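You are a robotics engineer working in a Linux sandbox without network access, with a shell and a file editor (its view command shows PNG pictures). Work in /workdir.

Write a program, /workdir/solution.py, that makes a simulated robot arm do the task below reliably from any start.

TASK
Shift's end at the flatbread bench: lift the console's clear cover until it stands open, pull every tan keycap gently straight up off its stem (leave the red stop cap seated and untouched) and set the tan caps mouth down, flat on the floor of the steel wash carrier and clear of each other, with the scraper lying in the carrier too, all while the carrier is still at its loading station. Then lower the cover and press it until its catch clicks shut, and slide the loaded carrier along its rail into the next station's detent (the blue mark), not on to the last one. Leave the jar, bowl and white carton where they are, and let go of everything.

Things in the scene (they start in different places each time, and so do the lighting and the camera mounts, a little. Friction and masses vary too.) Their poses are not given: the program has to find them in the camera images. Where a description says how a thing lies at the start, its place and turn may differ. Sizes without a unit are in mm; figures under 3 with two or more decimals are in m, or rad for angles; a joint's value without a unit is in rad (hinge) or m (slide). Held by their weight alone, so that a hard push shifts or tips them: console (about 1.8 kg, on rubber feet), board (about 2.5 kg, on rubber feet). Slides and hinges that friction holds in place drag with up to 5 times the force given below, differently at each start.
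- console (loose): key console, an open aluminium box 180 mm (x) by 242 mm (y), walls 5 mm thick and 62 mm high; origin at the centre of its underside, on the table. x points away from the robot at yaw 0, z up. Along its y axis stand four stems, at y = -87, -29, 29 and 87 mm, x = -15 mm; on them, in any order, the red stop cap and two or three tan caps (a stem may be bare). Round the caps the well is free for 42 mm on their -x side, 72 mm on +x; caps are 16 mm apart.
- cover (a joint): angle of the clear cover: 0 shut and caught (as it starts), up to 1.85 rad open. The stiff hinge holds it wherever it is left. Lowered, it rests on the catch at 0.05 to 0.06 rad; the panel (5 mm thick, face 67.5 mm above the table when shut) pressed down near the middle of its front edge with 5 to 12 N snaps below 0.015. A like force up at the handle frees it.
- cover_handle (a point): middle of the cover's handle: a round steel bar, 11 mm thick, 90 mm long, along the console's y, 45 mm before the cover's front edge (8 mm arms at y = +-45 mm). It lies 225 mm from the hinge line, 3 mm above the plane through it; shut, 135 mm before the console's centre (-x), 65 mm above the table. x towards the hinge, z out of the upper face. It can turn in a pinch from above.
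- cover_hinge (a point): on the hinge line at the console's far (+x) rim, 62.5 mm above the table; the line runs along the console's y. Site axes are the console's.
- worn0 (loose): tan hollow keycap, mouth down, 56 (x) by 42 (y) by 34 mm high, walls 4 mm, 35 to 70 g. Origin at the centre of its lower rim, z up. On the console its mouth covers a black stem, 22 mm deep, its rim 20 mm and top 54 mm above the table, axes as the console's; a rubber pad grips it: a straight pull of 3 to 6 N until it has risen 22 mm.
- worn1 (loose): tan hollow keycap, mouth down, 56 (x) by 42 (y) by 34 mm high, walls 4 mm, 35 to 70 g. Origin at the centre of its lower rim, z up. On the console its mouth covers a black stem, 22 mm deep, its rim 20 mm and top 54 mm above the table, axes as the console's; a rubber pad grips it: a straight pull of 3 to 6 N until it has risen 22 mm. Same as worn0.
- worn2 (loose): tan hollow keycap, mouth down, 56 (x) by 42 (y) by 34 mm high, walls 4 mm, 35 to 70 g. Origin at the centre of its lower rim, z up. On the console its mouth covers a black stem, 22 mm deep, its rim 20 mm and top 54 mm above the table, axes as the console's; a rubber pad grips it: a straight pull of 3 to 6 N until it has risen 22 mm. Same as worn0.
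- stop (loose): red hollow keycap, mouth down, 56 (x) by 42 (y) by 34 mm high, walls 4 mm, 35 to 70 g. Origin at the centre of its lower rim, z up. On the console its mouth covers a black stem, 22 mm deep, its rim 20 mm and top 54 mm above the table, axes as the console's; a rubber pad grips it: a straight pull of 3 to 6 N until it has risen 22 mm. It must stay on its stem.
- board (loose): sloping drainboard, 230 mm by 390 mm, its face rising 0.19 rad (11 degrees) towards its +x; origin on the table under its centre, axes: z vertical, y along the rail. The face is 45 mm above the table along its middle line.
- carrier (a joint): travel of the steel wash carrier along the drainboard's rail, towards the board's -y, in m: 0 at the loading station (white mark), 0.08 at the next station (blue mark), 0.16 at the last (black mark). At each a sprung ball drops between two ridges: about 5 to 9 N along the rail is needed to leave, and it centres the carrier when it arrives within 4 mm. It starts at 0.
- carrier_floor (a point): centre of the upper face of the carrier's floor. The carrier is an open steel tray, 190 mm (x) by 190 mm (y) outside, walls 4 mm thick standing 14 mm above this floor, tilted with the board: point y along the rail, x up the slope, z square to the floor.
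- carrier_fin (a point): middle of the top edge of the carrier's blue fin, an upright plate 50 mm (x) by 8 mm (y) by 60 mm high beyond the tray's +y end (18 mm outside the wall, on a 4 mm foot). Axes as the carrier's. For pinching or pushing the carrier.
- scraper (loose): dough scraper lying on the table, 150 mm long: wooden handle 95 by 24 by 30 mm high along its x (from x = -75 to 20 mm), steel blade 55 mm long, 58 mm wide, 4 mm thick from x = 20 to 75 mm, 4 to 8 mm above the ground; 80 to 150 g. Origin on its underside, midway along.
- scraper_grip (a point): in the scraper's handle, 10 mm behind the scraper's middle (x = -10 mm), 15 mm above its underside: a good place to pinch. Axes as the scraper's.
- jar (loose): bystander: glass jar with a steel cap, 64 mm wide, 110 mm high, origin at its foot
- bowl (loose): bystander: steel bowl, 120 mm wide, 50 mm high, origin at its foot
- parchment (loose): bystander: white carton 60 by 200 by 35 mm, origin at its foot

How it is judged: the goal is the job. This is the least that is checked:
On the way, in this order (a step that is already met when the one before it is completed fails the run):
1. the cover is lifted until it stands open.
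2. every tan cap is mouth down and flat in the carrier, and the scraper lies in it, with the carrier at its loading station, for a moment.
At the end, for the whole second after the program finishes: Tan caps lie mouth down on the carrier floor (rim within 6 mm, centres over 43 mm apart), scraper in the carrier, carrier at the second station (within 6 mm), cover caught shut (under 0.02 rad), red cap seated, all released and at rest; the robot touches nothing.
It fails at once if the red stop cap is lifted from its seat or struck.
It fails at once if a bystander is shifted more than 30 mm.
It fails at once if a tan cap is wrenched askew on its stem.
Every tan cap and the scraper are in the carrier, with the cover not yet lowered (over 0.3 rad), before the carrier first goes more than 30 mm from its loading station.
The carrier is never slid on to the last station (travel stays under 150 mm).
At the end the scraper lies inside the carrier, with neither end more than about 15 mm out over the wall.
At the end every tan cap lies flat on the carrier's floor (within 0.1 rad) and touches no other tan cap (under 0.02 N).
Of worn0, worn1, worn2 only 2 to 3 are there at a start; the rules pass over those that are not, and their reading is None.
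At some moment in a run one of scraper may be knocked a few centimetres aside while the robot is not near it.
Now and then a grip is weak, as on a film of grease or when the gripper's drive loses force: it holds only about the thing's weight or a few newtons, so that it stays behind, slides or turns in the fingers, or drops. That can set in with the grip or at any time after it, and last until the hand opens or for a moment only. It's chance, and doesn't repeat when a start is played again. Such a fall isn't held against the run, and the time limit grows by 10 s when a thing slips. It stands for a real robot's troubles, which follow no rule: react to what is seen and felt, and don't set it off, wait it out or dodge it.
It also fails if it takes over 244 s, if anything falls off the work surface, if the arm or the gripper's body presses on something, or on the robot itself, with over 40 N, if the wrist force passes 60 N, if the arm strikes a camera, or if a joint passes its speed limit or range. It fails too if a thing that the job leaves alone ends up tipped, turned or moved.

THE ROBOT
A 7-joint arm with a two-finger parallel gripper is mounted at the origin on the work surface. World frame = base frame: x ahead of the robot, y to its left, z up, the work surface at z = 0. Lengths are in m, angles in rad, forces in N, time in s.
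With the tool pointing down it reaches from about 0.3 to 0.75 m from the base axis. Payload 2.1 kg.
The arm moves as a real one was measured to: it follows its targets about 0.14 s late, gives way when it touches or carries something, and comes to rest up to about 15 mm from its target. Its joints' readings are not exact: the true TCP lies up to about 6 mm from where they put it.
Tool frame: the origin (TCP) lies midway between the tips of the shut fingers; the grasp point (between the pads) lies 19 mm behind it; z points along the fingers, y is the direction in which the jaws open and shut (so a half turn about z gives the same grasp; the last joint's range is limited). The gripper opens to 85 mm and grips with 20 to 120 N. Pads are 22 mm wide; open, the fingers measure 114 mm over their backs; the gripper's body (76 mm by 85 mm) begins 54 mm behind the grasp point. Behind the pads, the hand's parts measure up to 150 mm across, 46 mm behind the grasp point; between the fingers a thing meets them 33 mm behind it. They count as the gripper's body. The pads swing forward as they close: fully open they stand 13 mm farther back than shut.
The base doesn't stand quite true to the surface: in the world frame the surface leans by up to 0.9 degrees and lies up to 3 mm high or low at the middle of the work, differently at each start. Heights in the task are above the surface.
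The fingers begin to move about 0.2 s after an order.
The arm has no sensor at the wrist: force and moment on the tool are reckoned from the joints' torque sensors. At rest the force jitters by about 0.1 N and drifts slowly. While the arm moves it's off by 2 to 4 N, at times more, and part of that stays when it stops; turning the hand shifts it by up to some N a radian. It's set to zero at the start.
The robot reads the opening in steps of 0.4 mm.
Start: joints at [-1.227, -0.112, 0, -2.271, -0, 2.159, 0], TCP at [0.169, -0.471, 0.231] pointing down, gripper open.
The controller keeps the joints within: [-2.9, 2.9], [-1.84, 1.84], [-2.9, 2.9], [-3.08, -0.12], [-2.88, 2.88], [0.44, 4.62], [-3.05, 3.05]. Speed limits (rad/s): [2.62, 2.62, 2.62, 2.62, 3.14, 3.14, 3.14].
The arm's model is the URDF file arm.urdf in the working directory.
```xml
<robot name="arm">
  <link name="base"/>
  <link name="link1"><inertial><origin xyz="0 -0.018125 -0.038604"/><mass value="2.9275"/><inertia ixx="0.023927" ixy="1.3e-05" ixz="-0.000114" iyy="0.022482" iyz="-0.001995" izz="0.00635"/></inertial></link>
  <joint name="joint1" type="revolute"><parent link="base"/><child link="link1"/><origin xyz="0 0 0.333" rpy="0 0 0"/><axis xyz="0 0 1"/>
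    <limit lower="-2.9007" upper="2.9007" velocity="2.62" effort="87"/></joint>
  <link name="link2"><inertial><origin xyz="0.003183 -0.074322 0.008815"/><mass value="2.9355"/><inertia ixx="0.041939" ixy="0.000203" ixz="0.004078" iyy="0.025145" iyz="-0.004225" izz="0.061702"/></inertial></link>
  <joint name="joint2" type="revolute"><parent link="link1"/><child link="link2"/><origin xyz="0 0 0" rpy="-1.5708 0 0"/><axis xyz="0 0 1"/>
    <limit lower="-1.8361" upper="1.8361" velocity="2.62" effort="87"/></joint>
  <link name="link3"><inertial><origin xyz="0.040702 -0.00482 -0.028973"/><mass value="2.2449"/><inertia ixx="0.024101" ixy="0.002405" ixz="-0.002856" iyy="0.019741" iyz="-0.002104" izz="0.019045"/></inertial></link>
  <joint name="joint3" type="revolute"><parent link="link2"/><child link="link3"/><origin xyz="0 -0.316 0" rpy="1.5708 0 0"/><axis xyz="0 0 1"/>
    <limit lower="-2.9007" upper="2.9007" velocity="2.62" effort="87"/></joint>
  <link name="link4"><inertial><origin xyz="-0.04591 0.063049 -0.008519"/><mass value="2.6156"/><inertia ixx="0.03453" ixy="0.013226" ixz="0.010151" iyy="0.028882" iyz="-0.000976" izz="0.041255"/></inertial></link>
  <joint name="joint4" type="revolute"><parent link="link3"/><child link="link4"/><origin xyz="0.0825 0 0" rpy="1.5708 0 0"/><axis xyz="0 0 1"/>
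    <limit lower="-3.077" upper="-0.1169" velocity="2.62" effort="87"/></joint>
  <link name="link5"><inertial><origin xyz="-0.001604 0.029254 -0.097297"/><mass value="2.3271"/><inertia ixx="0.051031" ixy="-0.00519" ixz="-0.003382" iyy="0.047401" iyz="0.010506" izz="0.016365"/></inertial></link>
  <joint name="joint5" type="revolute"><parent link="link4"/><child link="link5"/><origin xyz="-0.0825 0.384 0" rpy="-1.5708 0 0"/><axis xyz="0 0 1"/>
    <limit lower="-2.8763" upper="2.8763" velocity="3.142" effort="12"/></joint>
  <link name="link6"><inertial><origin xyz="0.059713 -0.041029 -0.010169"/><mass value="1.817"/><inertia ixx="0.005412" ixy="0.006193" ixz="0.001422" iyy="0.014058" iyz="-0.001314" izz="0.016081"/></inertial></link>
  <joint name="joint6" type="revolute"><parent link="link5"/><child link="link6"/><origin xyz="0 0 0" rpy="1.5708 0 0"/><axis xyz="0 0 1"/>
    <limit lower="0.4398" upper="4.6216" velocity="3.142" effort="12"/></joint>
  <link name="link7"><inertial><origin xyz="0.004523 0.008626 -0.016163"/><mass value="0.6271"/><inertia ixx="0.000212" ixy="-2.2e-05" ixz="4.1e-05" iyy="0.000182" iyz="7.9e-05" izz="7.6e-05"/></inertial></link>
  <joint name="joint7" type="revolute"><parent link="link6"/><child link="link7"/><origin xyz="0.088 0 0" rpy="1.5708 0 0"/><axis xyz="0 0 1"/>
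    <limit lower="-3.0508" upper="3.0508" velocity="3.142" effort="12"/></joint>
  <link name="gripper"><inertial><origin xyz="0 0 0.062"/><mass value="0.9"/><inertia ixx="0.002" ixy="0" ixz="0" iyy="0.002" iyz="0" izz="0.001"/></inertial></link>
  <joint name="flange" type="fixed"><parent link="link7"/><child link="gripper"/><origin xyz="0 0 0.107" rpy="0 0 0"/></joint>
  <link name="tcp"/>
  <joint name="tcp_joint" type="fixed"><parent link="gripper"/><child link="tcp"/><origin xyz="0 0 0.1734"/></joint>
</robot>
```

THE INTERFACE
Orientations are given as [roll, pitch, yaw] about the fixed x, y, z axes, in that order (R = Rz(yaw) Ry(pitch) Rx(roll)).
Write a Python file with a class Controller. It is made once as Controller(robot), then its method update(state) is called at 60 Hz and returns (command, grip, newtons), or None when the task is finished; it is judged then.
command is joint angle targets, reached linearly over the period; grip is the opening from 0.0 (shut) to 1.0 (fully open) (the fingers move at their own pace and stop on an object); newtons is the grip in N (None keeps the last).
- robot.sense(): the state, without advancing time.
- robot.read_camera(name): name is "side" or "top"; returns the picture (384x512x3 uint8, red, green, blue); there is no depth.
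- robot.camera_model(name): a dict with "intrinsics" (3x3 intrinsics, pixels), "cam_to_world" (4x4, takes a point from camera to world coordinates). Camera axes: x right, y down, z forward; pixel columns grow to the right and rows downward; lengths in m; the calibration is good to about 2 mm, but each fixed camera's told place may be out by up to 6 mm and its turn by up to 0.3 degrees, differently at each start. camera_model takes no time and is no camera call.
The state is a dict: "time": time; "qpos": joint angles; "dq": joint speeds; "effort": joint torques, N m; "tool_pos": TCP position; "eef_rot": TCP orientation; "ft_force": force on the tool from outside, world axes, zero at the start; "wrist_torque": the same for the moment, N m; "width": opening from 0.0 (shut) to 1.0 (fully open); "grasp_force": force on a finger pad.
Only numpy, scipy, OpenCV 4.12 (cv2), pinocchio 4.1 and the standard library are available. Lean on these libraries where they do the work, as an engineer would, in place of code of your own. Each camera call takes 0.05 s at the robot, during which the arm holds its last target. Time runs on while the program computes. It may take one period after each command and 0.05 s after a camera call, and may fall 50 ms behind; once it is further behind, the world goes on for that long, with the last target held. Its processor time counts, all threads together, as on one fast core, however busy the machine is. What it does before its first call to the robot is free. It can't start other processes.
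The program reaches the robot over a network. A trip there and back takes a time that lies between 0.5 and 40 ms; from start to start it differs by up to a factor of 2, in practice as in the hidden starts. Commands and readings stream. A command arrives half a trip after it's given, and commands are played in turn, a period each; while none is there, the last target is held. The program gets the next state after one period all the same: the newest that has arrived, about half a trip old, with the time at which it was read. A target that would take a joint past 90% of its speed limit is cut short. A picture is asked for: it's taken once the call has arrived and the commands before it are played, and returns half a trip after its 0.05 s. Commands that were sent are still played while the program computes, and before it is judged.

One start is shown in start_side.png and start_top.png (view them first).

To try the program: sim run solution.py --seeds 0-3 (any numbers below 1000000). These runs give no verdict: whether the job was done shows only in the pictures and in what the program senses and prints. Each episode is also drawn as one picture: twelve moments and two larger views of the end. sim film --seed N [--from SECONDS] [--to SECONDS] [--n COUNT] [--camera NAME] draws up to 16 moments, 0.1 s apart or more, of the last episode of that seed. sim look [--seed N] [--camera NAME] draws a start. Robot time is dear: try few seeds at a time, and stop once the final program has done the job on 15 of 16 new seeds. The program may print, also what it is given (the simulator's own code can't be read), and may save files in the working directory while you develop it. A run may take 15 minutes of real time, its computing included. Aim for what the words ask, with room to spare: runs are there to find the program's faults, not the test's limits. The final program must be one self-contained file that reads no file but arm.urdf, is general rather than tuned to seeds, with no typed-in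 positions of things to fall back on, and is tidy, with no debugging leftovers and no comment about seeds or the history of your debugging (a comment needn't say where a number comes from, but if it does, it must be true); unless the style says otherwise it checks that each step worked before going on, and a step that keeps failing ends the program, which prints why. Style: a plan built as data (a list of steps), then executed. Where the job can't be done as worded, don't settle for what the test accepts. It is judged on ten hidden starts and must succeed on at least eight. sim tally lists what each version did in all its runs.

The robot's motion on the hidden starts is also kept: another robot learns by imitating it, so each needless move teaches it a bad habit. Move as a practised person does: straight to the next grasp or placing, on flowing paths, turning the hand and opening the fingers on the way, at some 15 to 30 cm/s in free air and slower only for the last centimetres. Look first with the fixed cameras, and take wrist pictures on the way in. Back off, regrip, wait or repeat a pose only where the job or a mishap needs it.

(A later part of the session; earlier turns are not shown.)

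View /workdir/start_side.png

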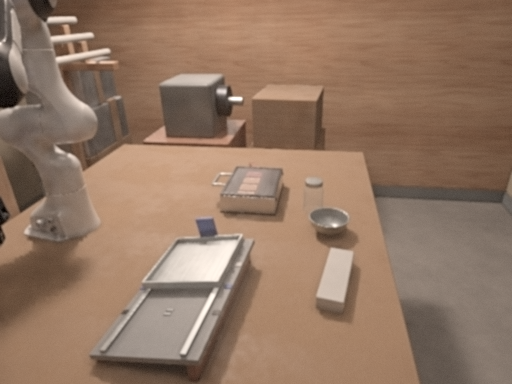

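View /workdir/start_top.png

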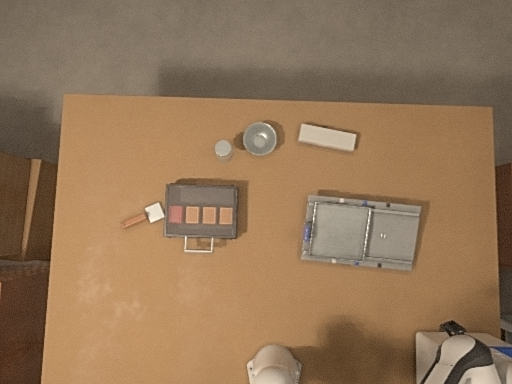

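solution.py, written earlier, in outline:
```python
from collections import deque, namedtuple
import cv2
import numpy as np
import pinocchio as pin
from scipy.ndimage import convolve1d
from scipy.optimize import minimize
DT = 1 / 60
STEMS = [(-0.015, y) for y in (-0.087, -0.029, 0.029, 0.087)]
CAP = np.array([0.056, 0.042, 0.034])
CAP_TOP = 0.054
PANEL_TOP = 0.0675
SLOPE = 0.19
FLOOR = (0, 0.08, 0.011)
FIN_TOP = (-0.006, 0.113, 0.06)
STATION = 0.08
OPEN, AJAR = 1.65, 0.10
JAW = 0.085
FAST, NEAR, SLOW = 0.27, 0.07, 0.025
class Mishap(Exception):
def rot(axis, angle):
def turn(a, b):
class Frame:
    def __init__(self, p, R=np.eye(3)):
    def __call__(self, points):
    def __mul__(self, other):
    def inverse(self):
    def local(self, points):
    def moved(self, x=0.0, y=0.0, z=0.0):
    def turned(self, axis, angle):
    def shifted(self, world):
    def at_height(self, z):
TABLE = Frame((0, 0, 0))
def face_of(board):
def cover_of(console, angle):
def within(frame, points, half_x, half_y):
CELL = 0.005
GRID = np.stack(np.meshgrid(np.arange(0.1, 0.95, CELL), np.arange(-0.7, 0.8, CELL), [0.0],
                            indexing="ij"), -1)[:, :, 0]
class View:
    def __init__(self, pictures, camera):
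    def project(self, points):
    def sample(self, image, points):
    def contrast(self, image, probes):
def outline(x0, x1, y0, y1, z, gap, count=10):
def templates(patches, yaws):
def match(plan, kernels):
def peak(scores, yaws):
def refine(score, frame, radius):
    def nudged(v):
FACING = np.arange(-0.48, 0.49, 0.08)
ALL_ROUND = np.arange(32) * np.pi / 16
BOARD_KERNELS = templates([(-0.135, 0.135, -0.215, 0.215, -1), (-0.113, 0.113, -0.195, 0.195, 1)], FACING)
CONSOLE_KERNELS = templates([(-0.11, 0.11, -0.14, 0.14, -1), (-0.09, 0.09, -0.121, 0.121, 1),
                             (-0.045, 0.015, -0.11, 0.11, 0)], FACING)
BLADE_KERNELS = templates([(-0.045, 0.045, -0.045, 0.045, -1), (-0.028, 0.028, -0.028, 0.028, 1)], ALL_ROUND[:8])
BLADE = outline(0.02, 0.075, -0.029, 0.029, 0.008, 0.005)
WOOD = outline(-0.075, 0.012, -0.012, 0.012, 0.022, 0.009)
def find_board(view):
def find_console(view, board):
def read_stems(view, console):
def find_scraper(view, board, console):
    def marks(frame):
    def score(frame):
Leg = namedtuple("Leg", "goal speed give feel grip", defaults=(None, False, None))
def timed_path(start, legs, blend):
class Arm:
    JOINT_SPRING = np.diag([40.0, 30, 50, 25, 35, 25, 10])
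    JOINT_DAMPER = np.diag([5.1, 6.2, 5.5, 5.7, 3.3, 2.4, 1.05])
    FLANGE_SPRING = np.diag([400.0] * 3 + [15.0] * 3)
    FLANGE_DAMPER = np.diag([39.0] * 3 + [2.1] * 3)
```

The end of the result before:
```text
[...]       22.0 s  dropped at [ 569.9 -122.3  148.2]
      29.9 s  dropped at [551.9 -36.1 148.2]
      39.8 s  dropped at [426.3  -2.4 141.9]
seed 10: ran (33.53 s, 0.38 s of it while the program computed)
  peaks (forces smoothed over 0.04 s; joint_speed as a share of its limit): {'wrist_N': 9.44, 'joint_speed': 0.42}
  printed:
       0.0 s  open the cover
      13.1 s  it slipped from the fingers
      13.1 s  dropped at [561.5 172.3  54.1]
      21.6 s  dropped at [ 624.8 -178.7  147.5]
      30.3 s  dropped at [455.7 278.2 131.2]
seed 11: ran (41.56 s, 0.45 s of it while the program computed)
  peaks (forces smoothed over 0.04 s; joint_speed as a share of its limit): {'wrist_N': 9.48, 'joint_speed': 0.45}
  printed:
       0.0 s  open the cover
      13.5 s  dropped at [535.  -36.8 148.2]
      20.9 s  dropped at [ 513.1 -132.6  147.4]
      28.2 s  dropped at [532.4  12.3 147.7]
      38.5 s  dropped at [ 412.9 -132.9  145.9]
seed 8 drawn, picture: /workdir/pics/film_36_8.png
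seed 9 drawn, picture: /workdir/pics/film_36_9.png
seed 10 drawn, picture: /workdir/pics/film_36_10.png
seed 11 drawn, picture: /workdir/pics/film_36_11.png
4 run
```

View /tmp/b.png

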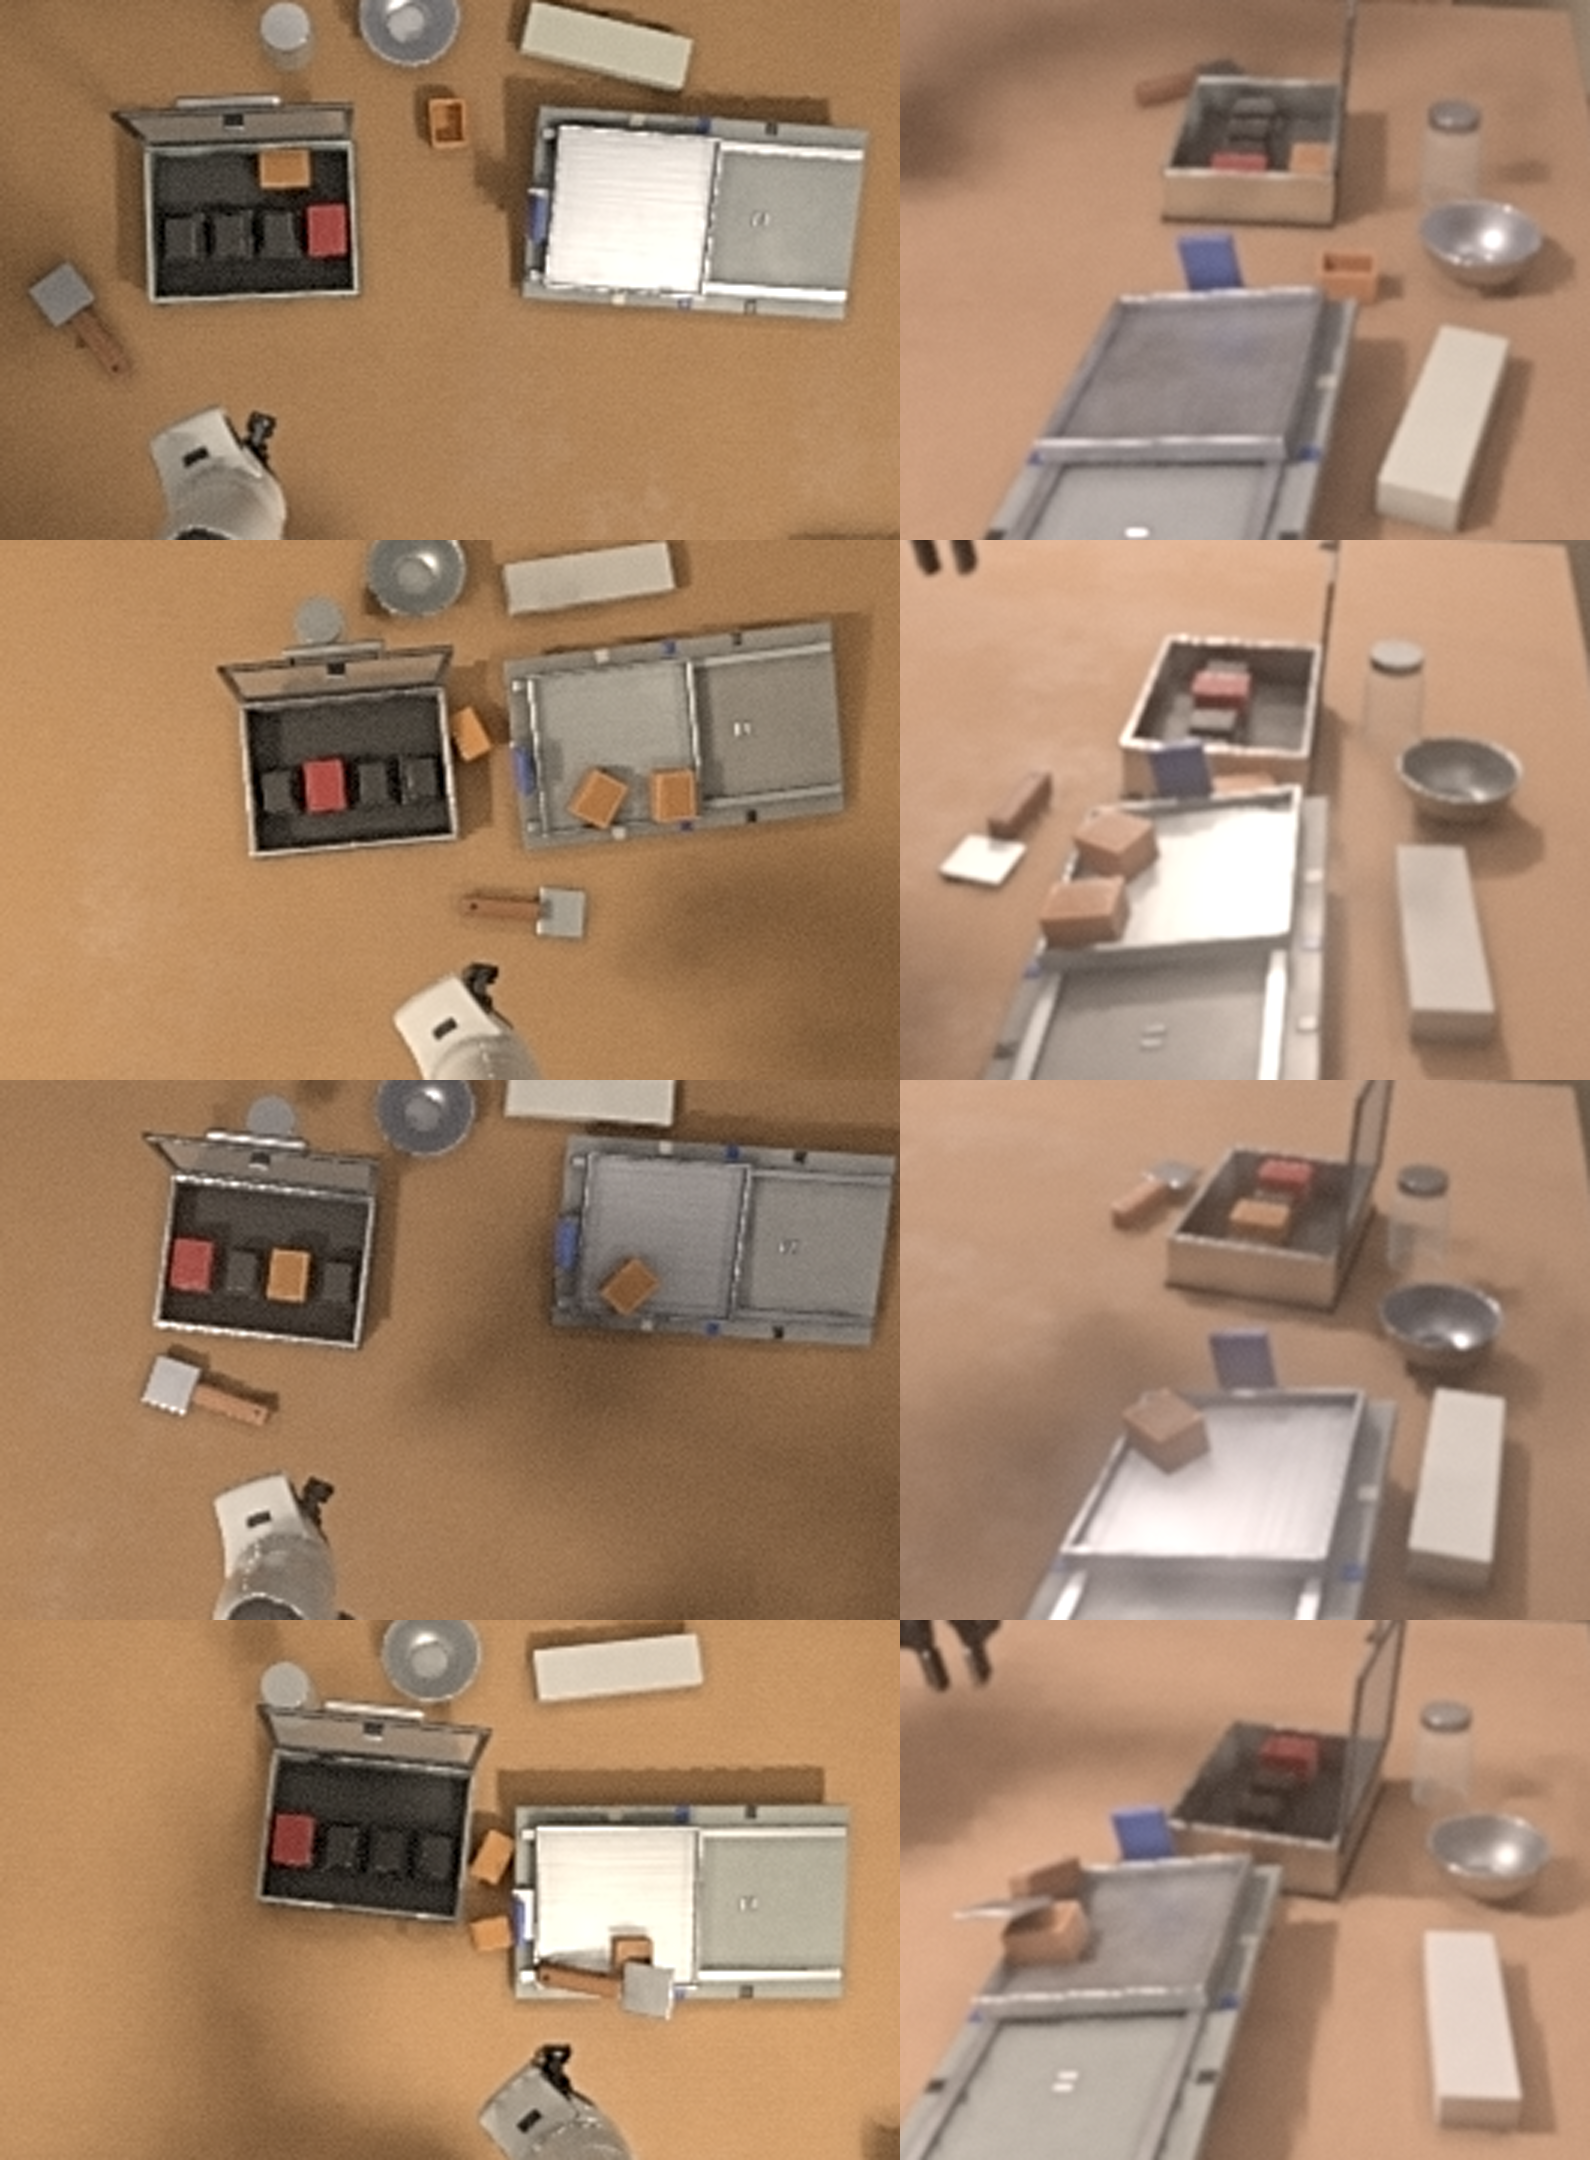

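```bash
cd /workdir; cat > dev/f2.py <<'E'
import sys;sys.path.insert(0,'.')
from solution import *;import pickle
rows=[]
for s,tag in ((8,'drop'),(9,'drop'),(10,'drop'),(11,'drop'),(5,'handle'),(4,'handle')):
    d=pickle.load(open(f'data/r{s}.pkl','rb'))
    P=[p['im'] for p in d['pics'] if p['tag'].startswith(tag) and p['cam']=='top']
    v=View(P[-2:] if tag=='drop' else P[-1:],d['cams']['top'])
    f=lambda a,lo,hi:cv2.cvtColor(np.clip((a-lo)/(hi-lo)*255,0,255).astype(np.uint8),cv2.COLOR_GRAY2BGR)
    w=np.median(v.warm[120:330,100:450]);print(w)
    r,g,b=cv2.split(v.rgb)
    k=np.exp(w)
    c=np.s_[140:275,135:375]
    rows.append(cv2.resize(np.hstack([v.rgb[c][...,::-1].astype(np.uint8),f(r-k*b,-50,80)[c],f(v.ruddy,-10,30)[c]]),None,fx=2.6,fy=2.6,interpolation=cv2.INTER_CUBIC))
cv2.imwrite('/tmp/a.png',np.vstack(rows))
E
python3 dev/f2.py
```

View /tmp/a.png

```text
0.6394241
0.6464101
0.6021191
0.6404185
0.6135206
0.6068251
```

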